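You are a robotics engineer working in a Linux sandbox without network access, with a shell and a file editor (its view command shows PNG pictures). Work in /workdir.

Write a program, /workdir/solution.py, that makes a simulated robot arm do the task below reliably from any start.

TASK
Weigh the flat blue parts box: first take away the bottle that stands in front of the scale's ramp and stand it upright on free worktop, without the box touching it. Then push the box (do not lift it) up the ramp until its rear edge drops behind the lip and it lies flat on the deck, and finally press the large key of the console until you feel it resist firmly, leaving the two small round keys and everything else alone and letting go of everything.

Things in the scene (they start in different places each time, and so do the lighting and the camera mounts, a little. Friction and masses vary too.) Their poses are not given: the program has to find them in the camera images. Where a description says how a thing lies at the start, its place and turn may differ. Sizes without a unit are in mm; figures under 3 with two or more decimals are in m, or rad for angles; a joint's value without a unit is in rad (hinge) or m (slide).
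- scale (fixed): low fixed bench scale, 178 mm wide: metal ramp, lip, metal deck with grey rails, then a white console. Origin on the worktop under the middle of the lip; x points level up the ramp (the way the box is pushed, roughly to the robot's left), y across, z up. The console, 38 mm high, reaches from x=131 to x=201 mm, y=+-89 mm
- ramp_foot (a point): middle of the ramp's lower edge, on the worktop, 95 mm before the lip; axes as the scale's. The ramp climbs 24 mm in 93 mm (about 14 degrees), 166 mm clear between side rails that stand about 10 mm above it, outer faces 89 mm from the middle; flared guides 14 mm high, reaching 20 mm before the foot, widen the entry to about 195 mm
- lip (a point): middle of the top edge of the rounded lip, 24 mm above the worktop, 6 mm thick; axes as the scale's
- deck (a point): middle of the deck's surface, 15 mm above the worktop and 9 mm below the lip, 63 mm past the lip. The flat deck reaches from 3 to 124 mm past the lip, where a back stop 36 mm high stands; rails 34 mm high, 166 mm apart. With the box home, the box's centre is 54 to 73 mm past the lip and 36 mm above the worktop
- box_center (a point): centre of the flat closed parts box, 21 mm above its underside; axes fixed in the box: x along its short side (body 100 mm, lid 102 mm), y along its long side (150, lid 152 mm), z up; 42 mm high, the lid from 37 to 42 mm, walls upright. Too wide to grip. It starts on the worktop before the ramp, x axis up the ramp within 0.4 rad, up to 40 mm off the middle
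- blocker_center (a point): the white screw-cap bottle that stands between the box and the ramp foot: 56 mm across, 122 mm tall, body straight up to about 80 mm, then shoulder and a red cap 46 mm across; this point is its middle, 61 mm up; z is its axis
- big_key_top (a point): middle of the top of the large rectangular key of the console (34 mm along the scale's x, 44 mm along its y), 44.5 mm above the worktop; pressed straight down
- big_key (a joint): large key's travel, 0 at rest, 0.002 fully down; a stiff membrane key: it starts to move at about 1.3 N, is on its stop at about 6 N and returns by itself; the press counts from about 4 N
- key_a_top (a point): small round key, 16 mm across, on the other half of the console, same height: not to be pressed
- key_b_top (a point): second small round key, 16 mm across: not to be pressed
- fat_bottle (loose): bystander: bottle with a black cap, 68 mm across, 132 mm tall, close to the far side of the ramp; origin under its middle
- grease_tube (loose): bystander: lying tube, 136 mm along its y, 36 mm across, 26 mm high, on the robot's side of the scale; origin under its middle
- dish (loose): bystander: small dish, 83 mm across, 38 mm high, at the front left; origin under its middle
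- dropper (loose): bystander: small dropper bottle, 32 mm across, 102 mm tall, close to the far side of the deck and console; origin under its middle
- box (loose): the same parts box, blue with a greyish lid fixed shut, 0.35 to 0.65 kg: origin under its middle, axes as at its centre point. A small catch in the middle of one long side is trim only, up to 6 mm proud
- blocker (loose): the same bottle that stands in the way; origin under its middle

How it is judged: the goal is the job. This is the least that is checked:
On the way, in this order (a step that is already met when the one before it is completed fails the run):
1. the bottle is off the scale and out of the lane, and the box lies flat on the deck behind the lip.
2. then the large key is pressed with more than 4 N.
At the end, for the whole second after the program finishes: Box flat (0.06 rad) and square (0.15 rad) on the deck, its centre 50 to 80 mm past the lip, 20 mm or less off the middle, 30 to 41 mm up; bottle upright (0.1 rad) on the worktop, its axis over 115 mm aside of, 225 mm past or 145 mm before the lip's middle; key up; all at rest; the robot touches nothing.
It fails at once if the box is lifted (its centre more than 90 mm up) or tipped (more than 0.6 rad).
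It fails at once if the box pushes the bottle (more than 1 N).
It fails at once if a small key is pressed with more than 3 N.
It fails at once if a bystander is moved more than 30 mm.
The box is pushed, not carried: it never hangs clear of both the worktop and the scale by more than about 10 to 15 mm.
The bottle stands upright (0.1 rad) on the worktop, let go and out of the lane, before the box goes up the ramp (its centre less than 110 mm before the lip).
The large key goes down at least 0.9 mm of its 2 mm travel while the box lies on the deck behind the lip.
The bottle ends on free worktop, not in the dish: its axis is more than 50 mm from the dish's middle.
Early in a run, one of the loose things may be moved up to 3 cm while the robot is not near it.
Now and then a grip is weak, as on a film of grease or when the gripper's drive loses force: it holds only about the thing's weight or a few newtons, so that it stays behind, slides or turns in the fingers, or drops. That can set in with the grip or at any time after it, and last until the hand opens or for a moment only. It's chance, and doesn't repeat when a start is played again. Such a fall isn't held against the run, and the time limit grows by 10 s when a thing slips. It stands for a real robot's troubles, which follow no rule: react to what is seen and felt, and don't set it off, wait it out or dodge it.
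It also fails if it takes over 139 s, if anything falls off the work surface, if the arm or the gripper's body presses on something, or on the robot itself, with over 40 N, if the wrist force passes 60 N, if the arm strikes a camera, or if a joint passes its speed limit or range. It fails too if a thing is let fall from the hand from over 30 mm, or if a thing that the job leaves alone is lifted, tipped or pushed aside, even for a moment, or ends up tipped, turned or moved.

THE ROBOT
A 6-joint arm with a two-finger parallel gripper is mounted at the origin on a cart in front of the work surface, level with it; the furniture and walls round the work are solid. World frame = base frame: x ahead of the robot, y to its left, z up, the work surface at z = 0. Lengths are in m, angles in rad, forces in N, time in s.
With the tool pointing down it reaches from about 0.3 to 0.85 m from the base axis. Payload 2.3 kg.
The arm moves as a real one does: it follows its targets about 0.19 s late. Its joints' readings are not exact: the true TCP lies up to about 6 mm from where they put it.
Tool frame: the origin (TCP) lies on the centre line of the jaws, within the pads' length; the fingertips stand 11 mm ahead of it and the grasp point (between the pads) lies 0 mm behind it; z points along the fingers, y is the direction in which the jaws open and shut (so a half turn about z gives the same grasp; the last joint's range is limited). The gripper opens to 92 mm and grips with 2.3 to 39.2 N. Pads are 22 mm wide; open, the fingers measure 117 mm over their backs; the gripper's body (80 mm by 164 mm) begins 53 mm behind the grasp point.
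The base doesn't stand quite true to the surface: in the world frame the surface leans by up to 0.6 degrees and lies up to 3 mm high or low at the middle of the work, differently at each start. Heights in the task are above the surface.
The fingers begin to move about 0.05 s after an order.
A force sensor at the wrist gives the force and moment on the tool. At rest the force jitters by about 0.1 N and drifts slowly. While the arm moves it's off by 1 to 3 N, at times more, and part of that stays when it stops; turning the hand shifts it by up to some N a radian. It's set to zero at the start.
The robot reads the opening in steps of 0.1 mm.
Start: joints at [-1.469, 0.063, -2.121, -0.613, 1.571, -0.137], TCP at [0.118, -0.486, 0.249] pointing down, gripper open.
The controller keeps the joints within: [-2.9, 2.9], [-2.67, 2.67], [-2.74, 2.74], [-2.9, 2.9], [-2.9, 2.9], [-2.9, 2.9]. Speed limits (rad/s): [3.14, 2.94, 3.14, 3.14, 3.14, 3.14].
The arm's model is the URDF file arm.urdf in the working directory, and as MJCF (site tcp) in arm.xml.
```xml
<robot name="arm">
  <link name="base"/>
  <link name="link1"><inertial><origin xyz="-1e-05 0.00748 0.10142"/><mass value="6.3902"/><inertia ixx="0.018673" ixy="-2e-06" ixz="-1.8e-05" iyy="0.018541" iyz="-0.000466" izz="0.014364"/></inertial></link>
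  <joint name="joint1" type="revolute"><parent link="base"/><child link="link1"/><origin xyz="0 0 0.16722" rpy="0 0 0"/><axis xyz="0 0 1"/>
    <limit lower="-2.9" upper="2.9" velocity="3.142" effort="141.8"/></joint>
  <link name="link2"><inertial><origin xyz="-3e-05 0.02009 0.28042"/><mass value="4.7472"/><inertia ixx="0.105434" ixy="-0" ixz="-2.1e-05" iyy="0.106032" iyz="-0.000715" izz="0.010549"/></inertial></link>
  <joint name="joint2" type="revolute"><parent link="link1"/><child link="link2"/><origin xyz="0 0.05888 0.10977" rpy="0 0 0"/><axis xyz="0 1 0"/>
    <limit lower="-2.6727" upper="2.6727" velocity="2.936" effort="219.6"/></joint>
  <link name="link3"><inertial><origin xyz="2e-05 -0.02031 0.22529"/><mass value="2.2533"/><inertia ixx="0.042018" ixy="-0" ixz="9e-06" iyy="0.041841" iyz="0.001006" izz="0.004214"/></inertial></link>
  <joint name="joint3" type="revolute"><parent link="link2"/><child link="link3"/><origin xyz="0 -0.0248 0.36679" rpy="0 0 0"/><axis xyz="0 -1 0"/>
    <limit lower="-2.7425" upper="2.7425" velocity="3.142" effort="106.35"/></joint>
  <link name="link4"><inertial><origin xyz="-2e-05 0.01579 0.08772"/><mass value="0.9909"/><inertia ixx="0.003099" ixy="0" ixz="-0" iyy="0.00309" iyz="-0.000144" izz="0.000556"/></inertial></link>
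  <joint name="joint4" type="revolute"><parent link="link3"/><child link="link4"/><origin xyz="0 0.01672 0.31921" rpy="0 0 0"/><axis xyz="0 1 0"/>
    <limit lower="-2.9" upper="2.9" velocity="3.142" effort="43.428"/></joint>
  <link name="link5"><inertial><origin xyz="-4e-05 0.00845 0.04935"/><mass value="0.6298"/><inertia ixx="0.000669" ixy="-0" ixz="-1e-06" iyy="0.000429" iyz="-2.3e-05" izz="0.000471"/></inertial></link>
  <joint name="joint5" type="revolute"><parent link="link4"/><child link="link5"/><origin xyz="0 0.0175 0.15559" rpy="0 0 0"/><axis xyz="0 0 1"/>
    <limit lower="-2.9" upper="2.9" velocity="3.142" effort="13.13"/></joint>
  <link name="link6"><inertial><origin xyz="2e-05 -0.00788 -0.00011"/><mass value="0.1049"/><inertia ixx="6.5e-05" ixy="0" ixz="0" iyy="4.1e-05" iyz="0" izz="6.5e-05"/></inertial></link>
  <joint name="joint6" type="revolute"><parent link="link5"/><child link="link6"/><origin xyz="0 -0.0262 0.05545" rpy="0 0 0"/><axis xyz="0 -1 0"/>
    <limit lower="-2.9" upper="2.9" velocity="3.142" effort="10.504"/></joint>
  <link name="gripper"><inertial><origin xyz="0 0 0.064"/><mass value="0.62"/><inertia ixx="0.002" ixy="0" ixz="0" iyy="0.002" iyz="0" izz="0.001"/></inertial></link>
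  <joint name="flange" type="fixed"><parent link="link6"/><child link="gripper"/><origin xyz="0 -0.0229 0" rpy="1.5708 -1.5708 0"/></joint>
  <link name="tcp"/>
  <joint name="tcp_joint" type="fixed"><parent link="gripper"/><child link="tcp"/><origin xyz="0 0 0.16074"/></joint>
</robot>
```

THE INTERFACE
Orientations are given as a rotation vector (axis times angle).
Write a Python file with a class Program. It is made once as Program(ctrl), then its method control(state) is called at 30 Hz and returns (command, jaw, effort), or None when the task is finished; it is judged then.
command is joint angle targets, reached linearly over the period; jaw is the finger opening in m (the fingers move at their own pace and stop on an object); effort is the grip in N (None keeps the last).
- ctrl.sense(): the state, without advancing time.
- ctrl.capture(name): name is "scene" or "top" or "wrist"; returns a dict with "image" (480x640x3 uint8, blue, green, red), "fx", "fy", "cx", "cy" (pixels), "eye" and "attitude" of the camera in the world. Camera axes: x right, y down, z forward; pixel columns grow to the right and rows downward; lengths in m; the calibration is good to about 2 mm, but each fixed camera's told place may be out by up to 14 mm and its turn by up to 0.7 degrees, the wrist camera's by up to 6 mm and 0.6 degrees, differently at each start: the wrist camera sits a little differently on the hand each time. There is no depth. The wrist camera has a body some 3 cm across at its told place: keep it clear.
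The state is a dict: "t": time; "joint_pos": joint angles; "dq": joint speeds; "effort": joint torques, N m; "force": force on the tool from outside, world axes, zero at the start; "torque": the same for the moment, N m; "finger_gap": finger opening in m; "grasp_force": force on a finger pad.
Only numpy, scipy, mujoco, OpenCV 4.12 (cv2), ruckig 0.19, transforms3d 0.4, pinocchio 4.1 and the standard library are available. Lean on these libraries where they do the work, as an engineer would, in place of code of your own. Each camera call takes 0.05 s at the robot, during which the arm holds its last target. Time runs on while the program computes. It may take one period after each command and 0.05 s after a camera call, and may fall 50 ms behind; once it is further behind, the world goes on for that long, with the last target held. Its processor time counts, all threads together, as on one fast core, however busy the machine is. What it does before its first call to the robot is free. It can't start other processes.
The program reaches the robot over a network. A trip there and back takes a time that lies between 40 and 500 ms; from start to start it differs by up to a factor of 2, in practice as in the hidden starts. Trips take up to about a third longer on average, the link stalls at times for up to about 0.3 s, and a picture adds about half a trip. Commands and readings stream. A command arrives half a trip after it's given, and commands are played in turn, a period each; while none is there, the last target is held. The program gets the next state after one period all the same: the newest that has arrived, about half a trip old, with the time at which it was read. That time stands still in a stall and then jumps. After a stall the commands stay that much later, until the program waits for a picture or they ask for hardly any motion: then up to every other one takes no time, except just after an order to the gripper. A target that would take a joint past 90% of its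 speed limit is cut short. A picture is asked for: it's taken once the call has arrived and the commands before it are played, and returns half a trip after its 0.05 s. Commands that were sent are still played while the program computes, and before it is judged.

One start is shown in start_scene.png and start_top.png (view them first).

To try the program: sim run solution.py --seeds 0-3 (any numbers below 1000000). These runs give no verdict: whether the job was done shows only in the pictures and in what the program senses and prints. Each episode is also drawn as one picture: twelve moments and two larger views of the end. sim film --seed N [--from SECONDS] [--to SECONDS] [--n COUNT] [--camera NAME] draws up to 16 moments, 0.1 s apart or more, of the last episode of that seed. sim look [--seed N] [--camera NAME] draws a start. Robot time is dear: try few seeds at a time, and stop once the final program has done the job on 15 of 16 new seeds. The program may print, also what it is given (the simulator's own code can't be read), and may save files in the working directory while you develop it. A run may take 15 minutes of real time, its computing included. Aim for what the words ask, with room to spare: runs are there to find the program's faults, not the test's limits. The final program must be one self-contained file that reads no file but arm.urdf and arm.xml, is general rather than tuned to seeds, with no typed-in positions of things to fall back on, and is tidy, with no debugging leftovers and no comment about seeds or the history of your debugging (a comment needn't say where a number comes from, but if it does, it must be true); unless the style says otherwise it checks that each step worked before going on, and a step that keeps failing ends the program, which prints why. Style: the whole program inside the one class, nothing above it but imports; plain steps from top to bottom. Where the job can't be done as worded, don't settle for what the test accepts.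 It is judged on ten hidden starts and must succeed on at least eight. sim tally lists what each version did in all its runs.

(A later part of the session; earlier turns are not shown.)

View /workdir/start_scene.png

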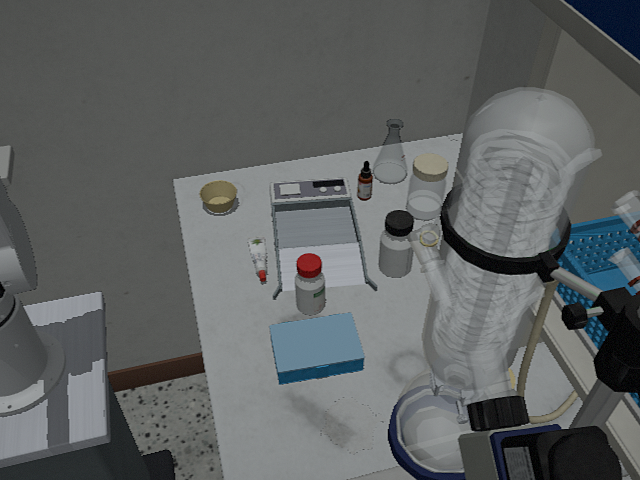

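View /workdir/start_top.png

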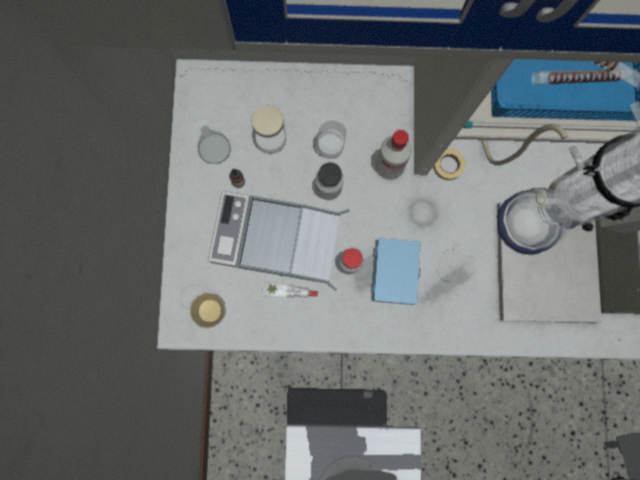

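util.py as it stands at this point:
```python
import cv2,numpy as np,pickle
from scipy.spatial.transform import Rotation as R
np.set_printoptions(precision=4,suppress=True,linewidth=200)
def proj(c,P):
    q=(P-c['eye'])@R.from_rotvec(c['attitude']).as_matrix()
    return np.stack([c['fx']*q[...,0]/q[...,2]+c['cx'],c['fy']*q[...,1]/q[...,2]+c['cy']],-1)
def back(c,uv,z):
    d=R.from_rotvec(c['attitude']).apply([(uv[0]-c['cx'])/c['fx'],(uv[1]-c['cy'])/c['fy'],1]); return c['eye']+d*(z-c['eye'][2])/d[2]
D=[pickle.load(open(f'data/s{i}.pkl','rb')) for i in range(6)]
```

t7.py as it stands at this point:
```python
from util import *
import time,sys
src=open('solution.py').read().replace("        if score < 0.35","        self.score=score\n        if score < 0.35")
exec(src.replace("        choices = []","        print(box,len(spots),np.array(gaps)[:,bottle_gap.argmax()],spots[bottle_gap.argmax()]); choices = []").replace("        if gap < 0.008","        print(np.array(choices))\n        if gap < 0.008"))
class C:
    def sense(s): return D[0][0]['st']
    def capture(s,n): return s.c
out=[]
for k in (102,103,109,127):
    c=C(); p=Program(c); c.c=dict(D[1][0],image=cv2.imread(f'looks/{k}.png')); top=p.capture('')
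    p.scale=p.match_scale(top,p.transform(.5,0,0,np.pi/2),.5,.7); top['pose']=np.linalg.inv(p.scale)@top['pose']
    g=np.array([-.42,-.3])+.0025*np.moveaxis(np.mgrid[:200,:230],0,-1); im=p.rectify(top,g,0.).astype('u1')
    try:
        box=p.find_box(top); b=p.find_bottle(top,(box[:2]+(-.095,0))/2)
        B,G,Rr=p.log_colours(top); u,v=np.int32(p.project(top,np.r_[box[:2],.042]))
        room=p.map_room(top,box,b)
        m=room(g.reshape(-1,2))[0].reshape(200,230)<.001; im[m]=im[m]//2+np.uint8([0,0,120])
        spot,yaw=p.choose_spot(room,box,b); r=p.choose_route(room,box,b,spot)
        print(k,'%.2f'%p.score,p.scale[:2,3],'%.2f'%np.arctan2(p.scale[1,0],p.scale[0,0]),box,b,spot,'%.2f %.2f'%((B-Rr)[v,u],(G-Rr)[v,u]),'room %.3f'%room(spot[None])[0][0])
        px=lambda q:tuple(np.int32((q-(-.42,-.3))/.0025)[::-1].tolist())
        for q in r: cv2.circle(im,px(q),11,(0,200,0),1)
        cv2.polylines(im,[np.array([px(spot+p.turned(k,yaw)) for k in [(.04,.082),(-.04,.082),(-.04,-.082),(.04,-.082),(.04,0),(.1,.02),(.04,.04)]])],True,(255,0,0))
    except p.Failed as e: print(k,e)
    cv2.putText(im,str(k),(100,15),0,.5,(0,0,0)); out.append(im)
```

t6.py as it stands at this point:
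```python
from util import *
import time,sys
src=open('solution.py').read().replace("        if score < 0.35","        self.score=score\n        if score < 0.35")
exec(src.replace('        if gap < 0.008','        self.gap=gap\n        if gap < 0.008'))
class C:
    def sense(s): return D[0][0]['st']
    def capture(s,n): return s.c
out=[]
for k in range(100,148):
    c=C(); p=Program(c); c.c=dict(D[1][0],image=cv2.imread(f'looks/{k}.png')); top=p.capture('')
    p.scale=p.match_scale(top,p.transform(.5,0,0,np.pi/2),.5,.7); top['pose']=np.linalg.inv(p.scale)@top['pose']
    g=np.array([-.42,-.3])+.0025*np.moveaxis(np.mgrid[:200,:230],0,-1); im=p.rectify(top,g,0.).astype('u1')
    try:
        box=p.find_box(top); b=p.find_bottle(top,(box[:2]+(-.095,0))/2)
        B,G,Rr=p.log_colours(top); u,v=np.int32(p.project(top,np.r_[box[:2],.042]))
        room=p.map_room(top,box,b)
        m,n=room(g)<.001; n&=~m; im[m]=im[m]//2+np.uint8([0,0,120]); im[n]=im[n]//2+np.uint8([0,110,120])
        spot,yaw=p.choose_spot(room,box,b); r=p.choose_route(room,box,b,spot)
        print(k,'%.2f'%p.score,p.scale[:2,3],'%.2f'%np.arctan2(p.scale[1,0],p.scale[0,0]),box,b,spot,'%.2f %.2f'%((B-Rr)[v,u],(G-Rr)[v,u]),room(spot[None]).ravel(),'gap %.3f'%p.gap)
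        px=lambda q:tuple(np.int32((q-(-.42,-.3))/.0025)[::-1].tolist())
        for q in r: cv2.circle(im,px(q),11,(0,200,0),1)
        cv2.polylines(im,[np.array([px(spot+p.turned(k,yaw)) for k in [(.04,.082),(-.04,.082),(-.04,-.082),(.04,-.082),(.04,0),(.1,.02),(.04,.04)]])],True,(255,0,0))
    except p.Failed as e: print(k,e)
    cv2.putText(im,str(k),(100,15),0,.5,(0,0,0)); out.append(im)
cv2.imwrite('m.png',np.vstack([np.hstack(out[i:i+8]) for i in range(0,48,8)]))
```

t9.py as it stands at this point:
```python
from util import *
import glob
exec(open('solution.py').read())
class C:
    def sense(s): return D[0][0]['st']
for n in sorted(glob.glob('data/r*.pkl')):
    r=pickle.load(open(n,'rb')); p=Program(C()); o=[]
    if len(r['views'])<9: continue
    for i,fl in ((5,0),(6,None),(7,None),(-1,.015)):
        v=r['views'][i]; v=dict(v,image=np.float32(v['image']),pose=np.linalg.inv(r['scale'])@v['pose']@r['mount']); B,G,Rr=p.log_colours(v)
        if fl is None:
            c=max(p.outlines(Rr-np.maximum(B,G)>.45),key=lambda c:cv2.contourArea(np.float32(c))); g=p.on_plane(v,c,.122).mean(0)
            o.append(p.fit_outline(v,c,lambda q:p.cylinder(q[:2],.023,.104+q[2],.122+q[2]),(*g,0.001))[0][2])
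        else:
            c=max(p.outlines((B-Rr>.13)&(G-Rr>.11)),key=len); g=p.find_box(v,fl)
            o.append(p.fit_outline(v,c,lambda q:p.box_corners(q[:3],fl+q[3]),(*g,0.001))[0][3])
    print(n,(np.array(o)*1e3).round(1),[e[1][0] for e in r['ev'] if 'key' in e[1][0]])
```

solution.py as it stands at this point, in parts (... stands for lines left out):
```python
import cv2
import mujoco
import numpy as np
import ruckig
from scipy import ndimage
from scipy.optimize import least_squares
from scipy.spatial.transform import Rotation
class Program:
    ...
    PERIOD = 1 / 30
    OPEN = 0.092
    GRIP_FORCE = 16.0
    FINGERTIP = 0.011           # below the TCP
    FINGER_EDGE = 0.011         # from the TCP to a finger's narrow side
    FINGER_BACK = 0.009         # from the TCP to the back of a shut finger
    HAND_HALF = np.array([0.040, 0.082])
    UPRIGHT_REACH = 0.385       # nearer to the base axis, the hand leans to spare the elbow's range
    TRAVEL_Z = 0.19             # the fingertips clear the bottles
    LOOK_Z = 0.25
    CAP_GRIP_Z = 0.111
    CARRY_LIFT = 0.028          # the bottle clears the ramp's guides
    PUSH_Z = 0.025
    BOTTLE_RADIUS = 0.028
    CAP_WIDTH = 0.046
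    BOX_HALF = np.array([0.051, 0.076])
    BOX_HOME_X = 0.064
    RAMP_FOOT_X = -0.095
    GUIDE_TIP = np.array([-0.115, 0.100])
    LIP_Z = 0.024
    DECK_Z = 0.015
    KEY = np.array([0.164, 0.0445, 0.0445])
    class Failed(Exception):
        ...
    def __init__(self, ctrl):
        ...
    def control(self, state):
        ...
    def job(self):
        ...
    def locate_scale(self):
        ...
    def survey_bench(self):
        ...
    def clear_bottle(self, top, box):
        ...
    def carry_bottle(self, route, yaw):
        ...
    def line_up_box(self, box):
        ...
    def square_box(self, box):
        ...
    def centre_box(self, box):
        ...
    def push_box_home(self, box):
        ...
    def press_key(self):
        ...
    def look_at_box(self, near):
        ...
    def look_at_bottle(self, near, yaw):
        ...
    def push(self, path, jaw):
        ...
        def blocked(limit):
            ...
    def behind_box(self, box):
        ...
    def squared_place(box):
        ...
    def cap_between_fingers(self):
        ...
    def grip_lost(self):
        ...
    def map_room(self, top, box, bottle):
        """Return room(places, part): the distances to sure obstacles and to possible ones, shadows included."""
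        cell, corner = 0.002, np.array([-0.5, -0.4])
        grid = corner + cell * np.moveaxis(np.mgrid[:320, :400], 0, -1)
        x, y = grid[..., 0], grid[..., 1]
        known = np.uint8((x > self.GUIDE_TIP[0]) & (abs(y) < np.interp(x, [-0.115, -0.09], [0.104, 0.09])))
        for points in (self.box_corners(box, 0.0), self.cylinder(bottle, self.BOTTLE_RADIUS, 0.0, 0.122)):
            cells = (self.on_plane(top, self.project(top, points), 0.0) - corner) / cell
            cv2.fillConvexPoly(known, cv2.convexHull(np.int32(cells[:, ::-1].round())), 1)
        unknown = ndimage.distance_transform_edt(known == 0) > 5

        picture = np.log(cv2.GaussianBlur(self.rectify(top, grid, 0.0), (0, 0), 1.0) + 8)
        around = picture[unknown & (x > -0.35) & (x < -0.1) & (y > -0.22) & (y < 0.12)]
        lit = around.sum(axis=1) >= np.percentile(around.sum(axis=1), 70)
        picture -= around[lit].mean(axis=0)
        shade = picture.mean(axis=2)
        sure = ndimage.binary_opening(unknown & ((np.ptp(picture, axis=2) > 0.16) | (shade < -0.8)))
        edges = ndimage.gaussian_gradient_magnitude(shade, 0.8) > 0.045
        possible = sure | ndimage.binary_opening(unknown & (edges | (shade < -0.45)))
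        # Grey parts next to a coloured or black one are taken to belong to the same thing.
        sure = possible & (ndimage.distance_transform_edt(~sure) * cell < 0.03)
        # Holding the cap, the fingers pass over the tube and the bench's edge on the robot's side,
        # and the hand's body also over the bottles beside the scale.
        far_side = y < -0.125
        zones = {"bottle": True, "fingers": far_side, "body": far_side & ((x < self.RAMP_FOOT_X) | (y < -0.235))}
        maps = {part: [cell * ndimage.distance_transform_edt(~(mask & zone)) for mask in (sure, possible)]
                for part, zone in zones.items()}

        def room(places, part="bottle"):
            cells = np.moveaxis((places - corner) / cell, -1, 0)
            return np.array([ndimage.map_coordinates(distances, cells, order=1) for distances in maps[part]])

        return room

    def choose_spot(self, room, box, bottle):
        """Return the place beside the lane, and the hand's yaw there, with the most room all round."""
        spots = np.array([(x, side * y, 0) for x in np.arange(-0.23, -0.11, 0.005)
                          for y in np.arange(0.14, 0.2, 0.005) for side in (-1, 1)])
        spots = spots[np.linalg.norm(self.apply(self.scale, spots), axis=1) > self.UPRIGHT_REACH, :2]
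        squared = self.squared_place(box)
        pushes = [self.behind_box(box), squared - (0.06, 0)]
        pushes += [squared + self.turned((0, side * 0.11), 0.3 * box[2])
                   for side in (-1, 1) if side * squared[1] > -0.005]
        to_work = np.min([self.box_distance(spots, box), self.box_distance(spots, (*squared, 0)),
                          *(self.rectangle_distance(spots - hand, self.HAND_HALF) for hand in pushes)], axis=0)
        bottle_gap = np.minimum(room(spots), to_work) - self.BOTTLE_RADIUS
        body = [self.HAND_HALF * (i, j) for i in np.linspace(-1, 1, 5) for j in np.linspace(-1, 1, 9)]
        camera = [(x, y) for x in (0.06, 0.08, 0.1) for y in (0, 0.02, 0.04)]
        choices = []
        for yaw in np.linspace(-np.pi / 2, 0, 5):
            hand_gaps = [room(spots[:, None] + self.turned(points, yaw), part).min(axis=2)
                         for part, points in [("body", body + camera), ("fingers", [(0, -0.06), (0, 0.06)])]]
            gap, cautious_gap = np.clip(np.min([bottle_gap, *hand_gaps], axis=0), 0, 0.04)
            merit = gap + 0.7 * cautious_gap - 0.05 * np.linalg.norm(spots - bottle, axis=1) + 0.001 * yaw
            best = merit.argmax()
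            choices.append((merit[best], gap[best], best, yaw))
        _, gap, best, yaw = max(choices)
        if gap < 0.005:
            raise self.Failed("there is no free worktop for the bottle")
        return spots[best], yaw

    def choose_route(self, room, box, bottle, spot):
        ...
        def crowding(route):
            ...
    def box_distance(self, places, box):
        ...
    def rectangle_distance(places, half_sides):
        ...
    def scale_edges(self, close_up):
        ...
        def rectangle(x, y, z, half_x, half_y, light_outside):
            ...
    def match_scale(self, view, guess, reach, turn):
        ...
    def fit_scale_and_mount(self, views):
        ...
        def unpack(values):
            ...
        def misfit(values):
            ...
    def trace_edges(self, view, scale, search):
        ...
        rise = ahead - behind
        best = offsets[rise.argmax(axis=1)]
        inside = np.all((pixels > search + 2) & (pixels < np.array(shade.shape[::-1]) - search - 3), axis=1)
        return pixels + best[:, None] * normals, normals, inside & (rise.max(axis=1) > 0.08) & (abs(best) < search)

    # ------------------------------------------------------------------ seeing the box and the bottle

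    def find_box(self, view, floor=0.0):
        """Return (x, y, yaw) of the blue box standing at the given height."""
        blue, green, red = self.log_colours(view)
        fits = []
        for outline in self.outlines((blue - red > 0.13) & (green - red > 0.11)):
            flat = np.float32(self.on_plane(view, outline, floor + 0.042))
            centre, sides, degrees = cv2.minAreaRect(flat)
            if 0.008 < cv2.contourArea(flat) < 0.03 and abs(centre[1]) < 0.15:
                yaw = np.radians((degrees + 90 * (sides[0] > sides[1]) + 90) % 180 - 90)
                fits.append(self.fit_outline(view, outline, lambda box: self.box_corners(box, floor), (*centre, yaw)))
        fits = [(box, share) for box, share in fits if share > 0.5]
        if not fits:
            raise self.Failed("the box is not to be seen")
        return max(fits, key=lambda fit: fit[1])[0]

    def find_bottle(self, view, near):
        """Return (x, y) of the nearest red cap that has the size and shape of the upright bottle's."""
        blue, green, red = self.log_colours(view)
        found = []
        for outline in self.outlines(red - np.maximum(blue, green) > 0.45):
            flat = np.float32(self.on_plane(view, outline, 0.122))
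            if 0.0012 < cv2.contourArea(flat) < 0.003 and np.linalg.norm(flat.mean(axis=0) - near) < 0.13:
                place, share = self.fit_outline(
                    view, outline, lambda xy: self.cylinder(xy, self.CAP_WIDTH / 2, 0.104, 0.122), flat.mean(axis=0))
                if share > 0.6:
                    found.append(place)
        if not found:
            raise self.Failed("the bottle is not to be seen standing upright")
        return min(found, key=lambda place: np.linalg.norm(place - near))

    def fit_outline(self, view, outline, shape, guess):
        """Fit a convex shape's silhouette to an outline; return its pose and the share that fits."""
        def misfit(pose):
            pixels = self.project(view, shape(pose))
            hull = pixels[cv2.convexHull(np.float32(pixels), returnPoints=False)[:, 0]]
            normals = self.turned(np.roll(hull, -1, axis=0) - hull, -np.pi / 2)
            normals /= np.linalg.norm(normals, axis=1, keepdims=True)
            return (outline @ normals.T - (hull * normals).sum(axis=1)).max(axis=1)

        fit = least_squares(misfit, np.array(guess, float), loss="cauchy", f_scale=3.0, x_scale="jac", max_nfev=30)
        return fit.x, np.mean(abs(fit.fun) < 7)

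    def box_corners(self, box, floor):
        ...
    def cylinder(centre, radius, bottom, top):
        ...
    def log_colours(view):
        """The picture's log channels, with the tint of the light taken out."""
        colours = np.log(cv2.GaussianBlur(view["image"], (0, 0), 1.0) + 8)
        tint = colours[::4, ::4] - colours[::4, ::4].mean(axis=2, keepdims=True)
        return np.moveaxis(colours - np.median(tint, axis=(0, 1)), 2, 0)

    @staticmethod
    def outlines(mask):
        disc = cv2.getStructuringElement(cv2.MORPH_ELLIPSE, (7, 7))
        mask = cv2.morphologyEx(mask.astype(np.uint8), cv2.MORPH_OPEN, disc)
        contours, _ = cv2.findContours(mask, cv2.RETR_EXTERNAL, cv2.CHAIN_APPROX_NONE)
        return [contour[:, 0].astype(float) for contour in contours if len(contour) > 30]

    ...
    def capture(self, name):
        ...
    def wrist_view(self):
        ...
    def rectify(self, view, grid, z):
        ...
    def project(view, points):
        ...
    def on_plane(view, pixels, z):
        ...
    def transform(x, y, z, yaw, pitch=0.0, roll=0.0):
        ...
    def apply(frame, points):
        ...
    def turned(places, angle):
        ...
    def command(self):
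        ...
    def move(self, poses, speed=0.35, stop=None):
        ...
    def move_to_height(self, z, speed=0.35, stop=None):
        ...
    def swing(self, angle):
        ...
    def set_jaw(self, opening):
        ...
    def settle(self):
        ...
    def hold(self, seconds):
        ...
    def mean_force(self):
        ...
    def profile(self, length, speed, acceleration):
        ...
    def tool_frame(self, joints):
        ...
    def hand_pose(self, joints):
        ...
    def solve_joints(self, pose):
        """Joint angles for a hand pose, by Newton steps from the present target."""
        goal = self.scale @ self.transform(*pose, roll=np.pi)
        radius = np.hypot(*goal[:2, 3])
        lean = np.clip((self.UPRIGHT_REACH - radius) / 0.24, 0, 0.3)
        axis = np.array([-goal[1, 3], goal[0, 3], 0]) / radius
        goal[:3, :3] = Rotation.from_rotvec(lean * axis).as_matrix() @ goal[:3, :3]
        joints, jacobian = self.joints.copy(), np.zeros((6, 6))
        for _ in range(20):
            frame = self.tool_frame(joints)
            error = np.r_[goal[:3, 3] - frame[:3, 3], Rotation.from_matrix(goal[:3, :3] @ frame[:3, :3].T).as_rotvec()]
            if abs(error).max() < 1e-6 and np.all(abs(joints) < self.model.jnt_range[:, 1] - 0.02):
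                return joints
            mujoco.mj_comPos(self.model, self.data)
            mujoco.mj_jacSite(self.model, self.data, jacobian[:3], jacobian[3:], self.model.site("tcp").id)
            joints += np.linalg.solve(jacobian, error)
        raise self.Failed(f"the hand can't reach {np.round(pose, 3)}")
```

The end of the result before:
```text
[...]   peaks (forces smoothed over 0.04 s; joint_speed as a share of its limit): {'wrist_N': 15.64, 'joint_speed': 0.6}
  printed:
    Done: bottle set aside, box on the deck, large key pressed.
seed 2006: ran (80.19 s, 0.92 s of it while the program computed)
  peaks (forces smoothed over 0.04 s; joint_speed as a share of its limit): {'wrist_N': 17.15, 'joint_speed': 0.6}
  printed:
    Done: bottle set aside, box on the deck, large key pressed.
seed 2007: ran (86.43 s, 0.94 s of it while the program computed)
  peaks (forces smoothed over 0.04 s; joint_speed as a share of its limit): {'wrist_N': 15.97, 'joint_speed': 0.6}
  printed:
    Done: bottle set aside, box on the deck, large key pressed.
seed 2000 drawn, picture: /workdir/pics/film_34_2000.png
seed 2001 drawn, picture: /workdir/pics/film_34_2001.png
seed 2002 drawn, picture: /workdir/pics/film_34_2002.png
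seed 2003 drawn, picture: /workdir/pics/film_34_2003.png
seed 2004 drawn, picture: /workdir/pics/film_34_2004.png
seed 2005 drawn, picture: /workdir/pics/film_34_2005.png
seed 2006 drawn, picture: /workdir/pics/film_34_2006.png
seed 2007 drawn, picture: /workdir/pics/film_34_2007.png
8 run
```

```bash
cd /workdir; cat solution.py wrap.py > dev.py; sim run dev.py --seeds 2003 | tee f.txt; cat > t10.py <<'E'
from util import *
import sys
exec(open('solution.py').read().replace('        body = [','        i=bottle_gap[0].argmax(); print(len(spots),box,spots[i],bottle_gap[:,i],to_work[i])\n        body = [').replace('        _, gap, best','        print(np.array(choices))\n        _, gap, best'))
class C:
    def sense(s): return D[0][0]['st']
r=pickle.load(open(sys.argv[1],'rb')); p=Program(C()); p.scale=r['scale']; out=[]
for i in (0,4):
    top=dict(r['views'][i]); top['image']=np.float32(top['image']); top['pose']=np.linalg.inv(p.match_scale(top,p.scale,.3,0.))@top['pose']
    g=np.array([-.42,-.35])+.001*np.moveaxis(np.mgrid[:520,:620],0,-1); im=p.rectify(top,g,0.).astype('u1')
    box=p.find_box(top); b=p.find_bottle(top,(box[:2]+(-.095,0))/2); room=p.map_room(top,box,b); out.append(im.copy())
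m,n=room(g)<.001; n&=~m; im[m]=im[m]//2+np.uint8([0,0,120]); im[n]=im[n]//2+np.uint8([0,110,120])
cv2.imwrite('m.png',np.hstack(out+[im])); print(p.choose_spot(room,box,b))
E
python t10.py $(grep -o 'data/.*pkl' f.txt) 2>&1 | head -12
```

View /workdir/m.png

```text
seed 2003: ran (21.77 s, 0.99 s of it while the program computed)
  peaks (forces smoothed over 0.04 s; joint_speed as a share of its limit): {'wrist_N': 1.72, 'joint_speed': 0.61}
  printed:
    10.6 scale [0.5108 0.1359 0.0005] [1.5076 0.0016 0.0001] mount [0.002  0.0001 0.0003] [-0.0005  0.0018 -0.0004]
    17.2 box [-0.2483 -0.021  -0.1938] 1.00
    19.6 box [-0.2436 -0.0249 -0.1846] 0.81
    19.6 cap [-0.1378  0.0194] 1.00
    19.6 box [-0.2483 -0.021  -0.1938] 1.00
    Stopped: there is no free worktop for the bottle
    data/r327083.pkl
seed 2003 drawn, picture: /workdir/pics/film_35_2003.png
1 run
288 [-0.2483 -0.021  -0.1938] [-0.155 -0.14 ] [0.0162 0.0162] 0.044201832452686336
[[ -0.0095   0.     216.      -1.5708]
 [ -0.0091   0.     216.      -1.1781]
 [ -0.0088   0.     216.      -0.7854]
 [ -0.0084   0.     216.      -0.3927]
 [ -0.0061   0.0012 144.       0.    ]]
Traceback (most recent call last):
  File "/workdir/t10.py", line 12, in <module>
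    cv2.imwrite('m.png',np.hstack(out+[im])); print(p.choose_spot(room,box,b))
                                                    ~~~~~~~~~~~~~^^^^^^^^^^^^
  File "<string>", line 313, in choose_spot
Program.Failed: there is no free worktop for the bottle
```

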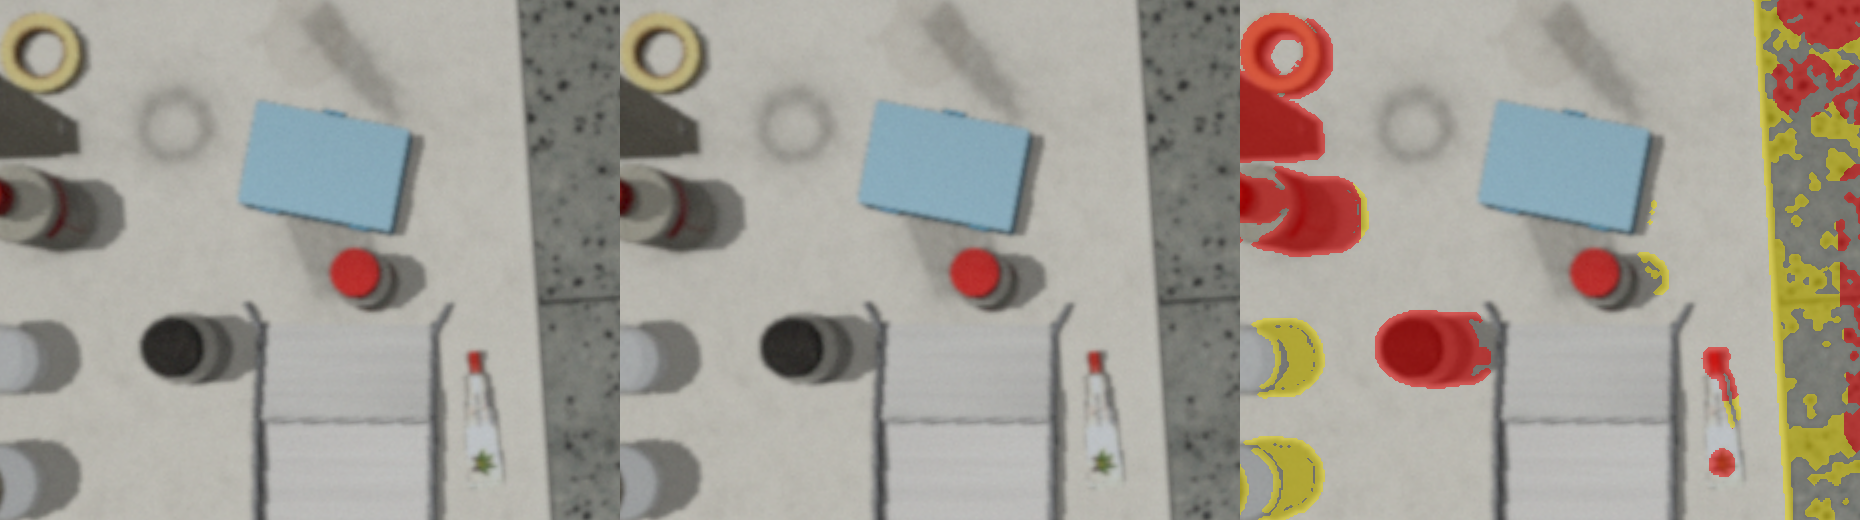

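```bash
cd /workdir; python - <<'E'
s=open('solution.py').read()
def rep(a,b):
    global s
    assert s.count(a)==1,a
    s=s.replace(a,b)
rep("(x < self.RAMP_FOOT_X) | (y","(x < -0.125) | (y")
rep("np.arange(0.14, 0.2, 0.005)","np.arange(0.13, 0.2, 0.005)")
rep("UPRIGHT_REACH = 0.385","UPRIGHT_REACH = 0.375")
rep("radius) / 0.24","radius) / 0.22")
rep('''self.box_distance(spots, (*squared, 0)),
''','''self.box_distance(spots, (*squared, 0)),
                          abs(spots[:, 1]) - self.HAND_HALF[1],
''')
open('solution.py','w').write(s)
E
python t10.py data/r327083.pkl; for s in $(seq 148 195); do f=$(sim look --seed $s --camera top | cut -d' ' -f2); mv $f looks/$s.png; done; python t6.py | awk '{printf "%s:%s  ", $1,$NF}'; sed 's/range(100,148)/range(148,196)/' t6.py > t7.py; python t7.py | awk '{printf "%s:%s  ", $1,$NF}'; cp m.png m2.png; sed 's/(5,6,7,-1)/(5,)/' t8.py > t7.py; python t7.py 327083
```

View /workdir/m2.png

View /workdir/m.png

```text
362 [-0.2483 -0.021  -0.1938] [-0.23  0.13] [0.02   0.0164] 0.048
[[ 0.0235  0.02   17.     -1.5708]
 [ 0.0239  0.02   17.     -1.1781]
 [ 0.0243  0.02   17.     -0.7854]
 [ 0.0247  0.02   17.     -0.3927]
 [ 0.0251  0.02   17.      0.    ]]
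(array([-0.225,  0.13 ]), np.float64(0.0))
Traceback (most recent call last):
  File "/workdir/t6.py", line 19, in <module>
    print(k,'%.2f'%p.score,p.scale[:2,3],'%.2f'%np.arctan2(p.scale[1,0],p.scale[0,0]),box,b,spot,'%.2f %.2f'%((B-Rr)[v,u],(G-Rr)[v,u]),room(spot[None]).ravel(),'gap %.3f'%p.gap)
                                                                                                                                                                           ^^^^^
AttributeError: 'Program' object has no attribute 'gap'
Traceback (most recent call last):
  File "/workdir/t7.py", line 19, in <module>
    print(k,'%.2f'%p.score,p.scale[:2,3],'%.2f'%np.arctan2(p.scale[1,0],p.scale[0,0]),box,b,spot,'%.2f %.2f'%((B-Rr)[v,u],(G-Rr)[v,u]),room(spot[None]).ravel(),'gap %.3f'%p.gap)
                                                                                                                                                                           ^^^^^
AttributeError: 'Program' object has no attribute 'gap'
```

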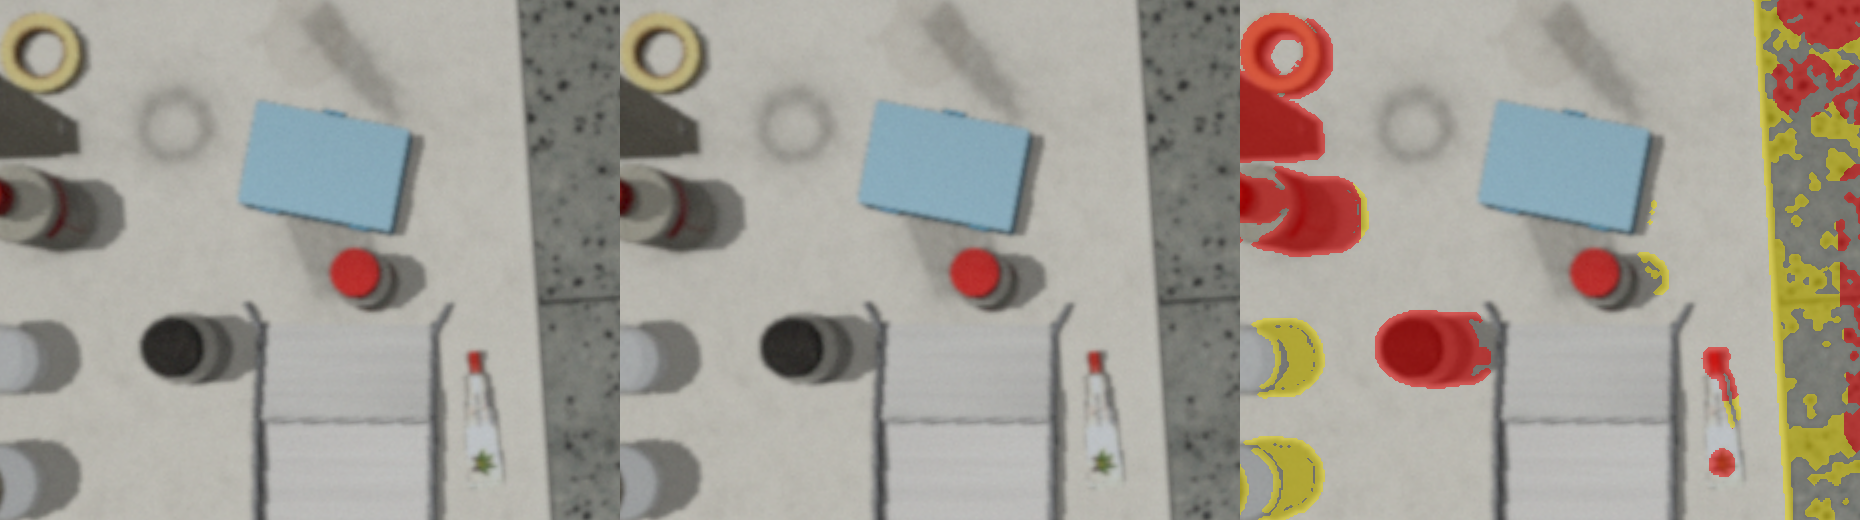

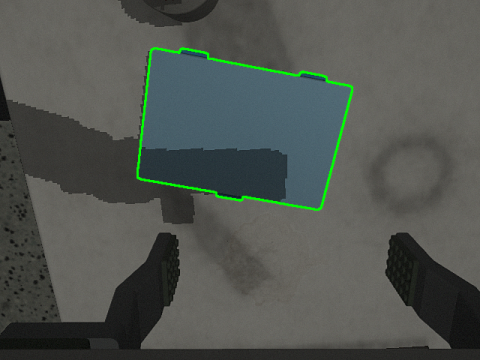

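```bash
cd /workdir; sed -i 's/gap < 0.008/gap < 0.005/g' t6.py; python t6.py | awk '{printf "%s:%s  ", $1,$NF}'; sed 's/range(100,148)/range(148,196)/' t6.py > t7.py; python t7.py | awk '{printf "%s:%s  ", $1,$NF}'; echo; sed -e "s/<9: continue/<6: continue/" -e 's/((5,0),(6,None),(7,None),(-1,.015))/((5,0),)/' t9.py > t11.py; python t11.py | cut -c1-30
```

View /workdir/m.png

```text
100:0.040  101:0.034  102:0.038  103:0.024  104:0.040  105:0.040  106:0.040  107:0.020  108:0.021  109:0.025  110:0.028  111:0.040  112:0.040  113:0.040  114:0.030  115:0.040  116:0.040  117:0.040  118:0.040  119:0.040  120:0.029  121:0.040  122:0.031  123:0.040  124:0.025  125:0.033  126:0.040  127:0.036  128:0.035  129:0.037  130:0.040  131:0.032  132:0.040  133:0.040  134:0.029  135:0.040  136:0.040  137:0.032  138:0.023  139:0.035  140:0.040  141:0.040  142:0.040  143:0.040  144:0.038  145:0.040  146:0.040  147:0.040  148:0.030  149:0.033  150:0.040  151:upright  152:0.037  153:0.040  154:0.036  155:0.040  156:0.040  157:0.038  158:0.034  159:0.029  160:0.040  161:0.040  162:0.023  163:0.008  164:0.039  165:0.035  166:0.034  167:0.025  168:0.028  169:0.040  170:0.040  171:0.040  172:0.040  173:0.033  174:0.023  175:0.028  176:0.031  177:upright  178:0.025  179:0.040  180:0.030  181:0.037  182:0.026  183:0.040  184:0.040  185:0.035  186:0.028  187:0.039  188:0.040  189:0.040  190:upright  191:0.040  192:0.040  193:0.038  194:0.034  195:0.040  
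data/r312554.pkl [-7.3] ['key 
data/r327083.pkl [-13.4] []
data/r333056.pkl [-7.1] ['key 
data/r334659.pkl [-1.6] ['key 
data/r336297.pkl [-5.4] ['key 
data/r342874.pkl [-5.] ['key f
data/r344761.pkl [-2.3] ['key 
data/r345002.pkl [-5.8] ['key 
data/r345910.pkl [-4.8] ['key 
data/r346941.pkl [-2.6] ['key 
data/r354102.pkl [-1.7] ['key 
data/r362392.pkl [-3.6] ['key 
data/r363258.pkl [-3.3] ['key 
data/r363792.pkl [-2.5] ['key 
data/r364350.pkl [-8.7] ['key
```

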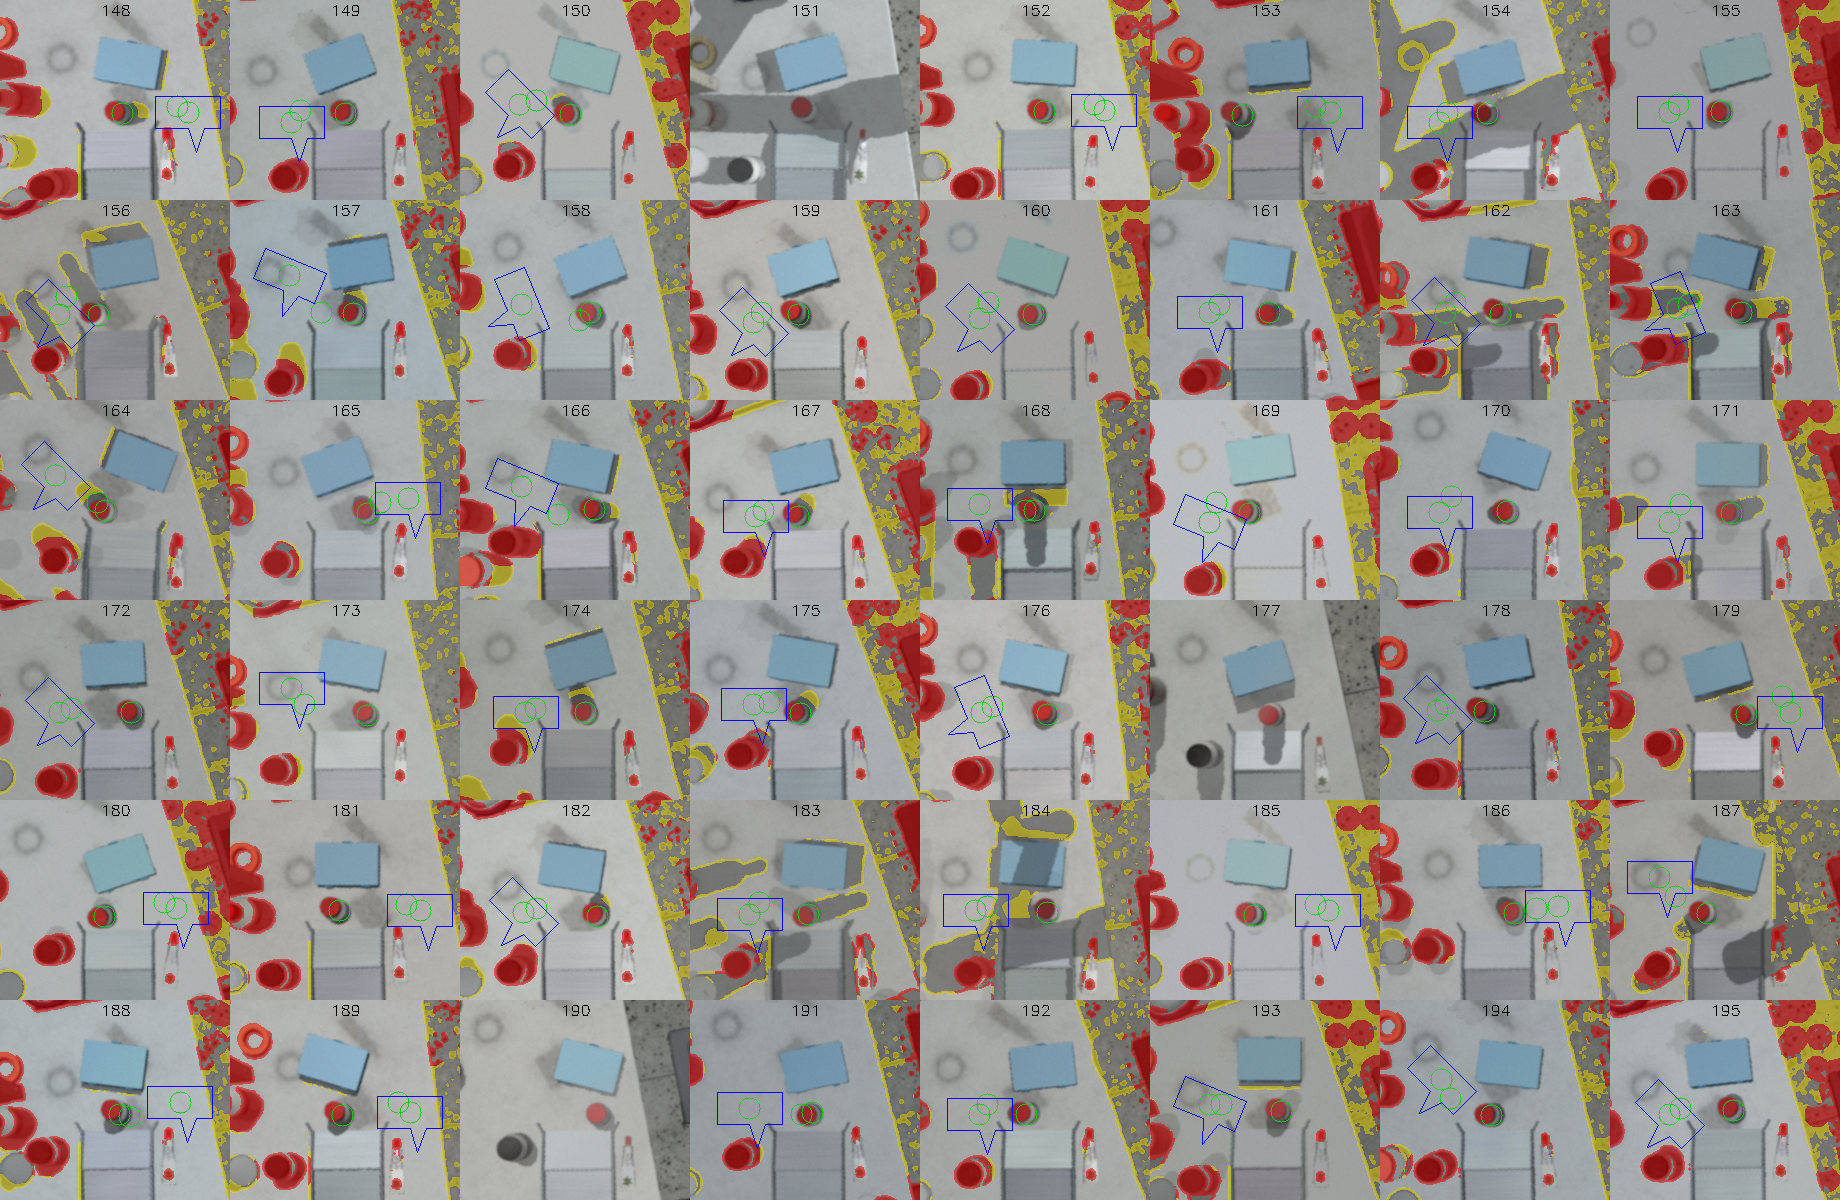

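```bash
cd /workdir; python - <<'E'
s=open('solution.py').read()
a=s.index("    def find_box"); b=s.index("    def fit_outline")
s=s[:a]+'''    def find_box(self, view, floor=0.0):
        """Return (x, y, yaw) of the blue box standing at the given height."""
        blue, green, red = self.log_colours(view)
        for outline in self.outlines(np.minimum(blue - 0.02, green) - red, (0.11, 0.07, 0.15, 0.04)):
            flat = np.float32(self.on_plane(view, outline, floor + 0.042))
            centre, sides, degrees = cv2.minAreaRect(flat)
            if 0.012 < cv2.contourArea(flat) < 0.025 and abs(centre[1]) < 0.15 and (floor > 0 or centre[0] < -0.1):
                yaw = np.radians((degrees + 90 * (sides[0] > sides[1]) + 90) % 180 - 90)
                box, share = self.fit_outline(view, outline, lambda pose: self.box_corners(pose, floor), (*centre, yaw))
                if share > 0.65:
                    return box
        raise self.Failed("the box is not to be seen")

    def find_bottle(self, view, near):
        """Return (x, y) of a red cap nearby that has the size and shape of the upright bottle's."""
        blue, green, red = self.log_colours(view)
        for outline in self.outlines(red - np.maximum(blue, green), (0.45, 0.3, 0.2, 0.12)):
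            flat = np.float32(self.on_plane(view, outline, 0.122))
            if 0.0013 < cv2.contourArea(flat) < 0.003 and np.linalg.norm(flat.mean(axis=0) - near) < 0.13:
                place, share = self.fit_outline(
                    view, outline, lambda xy: self.cylinder(xy, self.CAP_WIDTH / 2, 0.104, 0.122), flat.mean(axis=0))
                if share > 0.7:
                    return place
        raise self.Failed("the bottle is not to be seen standing upright")

'''+s[b:]
a=s.index("    def outlines"); b=s.index("    # ---",a)
s=s[:a]+'''    def outlines(colour, levels):
        """Outlines of the patches in which the colour passes each level in turn; glare makes colours pale."""
        disc = cv2.getStructuringElement(cv2.MORPH_ELLIPSE, (7, 7))
        for level in levels:
            mask = cv2.morphologyEx(np.uint8(colour > level), cv2.MORPH_OPEN, disc)
            contours, _ = cv2.findContours(mask, cv2.RETR_EXTERNAL, cv2.CHAIN_APPROX_NONE)
            yield from (contour[:, 0].astype(float) for contour in contours if len(contour) > 30)

'''+s[b:]
s=s.replace("abs(fit.fun) < 7","abs(fit.fun) < 9")
open('solution.py','w').write(s)
E
(python t6.py; python t7.py) | tee f.txt | awk '{printf "%s:%s  ", $1,$NF}'; echo
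cat solution.py wrap.py > dev.py; cat >> dev.py <<'E'
    def job(s):
        yield from s.locate_scale()
        box=yield from s.look_at_box((-.25,0))
        x,y=s.behind_box(box); s.jaw=0.
        yield from s.move([(x,y,.19,0)]); yield from s.move_to_height(.019); yield from s.settle()
        f=(yield from s.mean_force())[2]
        yield from s.move_to_height(-.01,.003,lambda:s.state['force'][2]-f>2); s.say('touch',s.hand_pose(s.state['joint_pos'])[2]-.011)
        yield from s.move_to_height(.05)
E
sim run dev.py --seeds 2003,143,140,5 | grep -v drawn
```

```text
100:0.040  101:0.034  102:0.038  103:0.024  104:0.040  105:0.040  106:0.040  107:0.020  108:0.021  109:0.025  110:0.028  111:0.040  112:0.040  113:0.040  114:0.030  115:0.040  116:0.040  117:0.040  118:0.040  119:0.040  120:0.029  121:0.040  122:0.031  123:0.040  124:0.025  125:0.033  126:0.040  127:0.036  128:0.035  129:0.037  130:0.040  131:0.032  132:0.040  133:0.040  134:0.029  135:0.040  136:0.040  137:0.032  138:0.023  139:0.035  140:0.040  141:0.040  142:0.040  143:0.040  144:0.038  145:0.040  146:0.040  147:0.040  148:0.030  149:0.033  150:0.040  151:0.040  152:0.037  153:0.040  154:0.036  155:0.040  156:0.040  157:0.038  158:0.034  159:0.029  160:0.040  161:0.040  162:0.023  163:0.008  164:0.039  165:0.035  166:0.034  167:0.025  168:0.028  169:0.040  170:0.040  171:0.040  172:0.040  173:0.033  174:0.023  175:0.028  176:0.031  177:0.025  178:0.025  179:0.040  180:0.030  181:0.037  182:0.026  183:0.040  184:0.040  185:0.035  186:0.028  187:0.039  188:0.040  189:0.040  190:0.040  191:0.040  192:0.040  193:0.038  194:0.034  195:0.040  
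seed 2003: ran (25.79 s, 0.93 s of it while the program computed)
  peaks (forces smoothed over 0.04 s; joint_speed as a share of its limit): {'wrist_N': 46.48, 'joint_speed': 0.61}
  printed:
    10.7 scale [0.5108 0.1359 0.0005] [1.5078 0.0015 0.0001] mount [0.002  0.0001 0.0003] [-0.0007  0.0018 -0.0004]
    14.9 box [-0.2433 -0.0242 -0.184 ] 0.82
    23.5 touch -0.004782829784412785
    data/r327083.pkl
seed 143: ran (24.05 s, 0.9 s of it while the program computed)
  peaks (forces smoothed over 0.04 s; joint_speed as a share of its limit): {'wrist_N': 35.23, 'joint_speed': 0.61}
  printed:
    10.0 scale [ 0.5122  0.1675 -0.0023] [ 1.4132  0.0006 -0.0003] mount [-0.0004 -0.0006 -0.0015] [ 0.0006 -0.0006  0.001 ]
    14.0 box [-0.2481  0.0311 -0.2637] 1.00
    21.9 touch -0.0033053317146578814
    data/r364350.pkl
seed 140: ran (25.23 s, 0.88 s of it while the program computed)
  peaks (forces smoothed over 0.04 s; joint_speed as a share of its limit): {'wrist_N': 44.47, 'joint_speed': 0.61}
  printed:
    11.0 scale [ 0.5366  0.2219 -0.0013] [ 1.2934  0.0014 -0.    ] mount [ 0.0015  0.0016 -0.0002] [ 0.0021  0.0007 -0.001 ]
    15.4 box [-0.2512  0.0118 -0.1948] 1.00
    22.9 touch -0.0006608357247079328
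    data/r354102.pkl
seed 5: ran (24.9 s, 0.87 s of it while the program computed)
  peaks (forces smoothed over 0.04 s; joint_speed as a share of its limit): {'wrist_N': 37.54, 'joint_speed': 0.6}
  printed:
    10.4 scale [ 0.5909  0.1295 -0.0023] [ 1.3028 -0.0002 -0.0002] mount [-0.0014  0.0037 -0.0002] [-0.0003 -0.0014 -0.0041]
    14.5 box [-0.2577 -0.0055 -0.3161] 1.00
    22.6 touch -0.003344632742669479
    data/r333056.pkl
4 run
```

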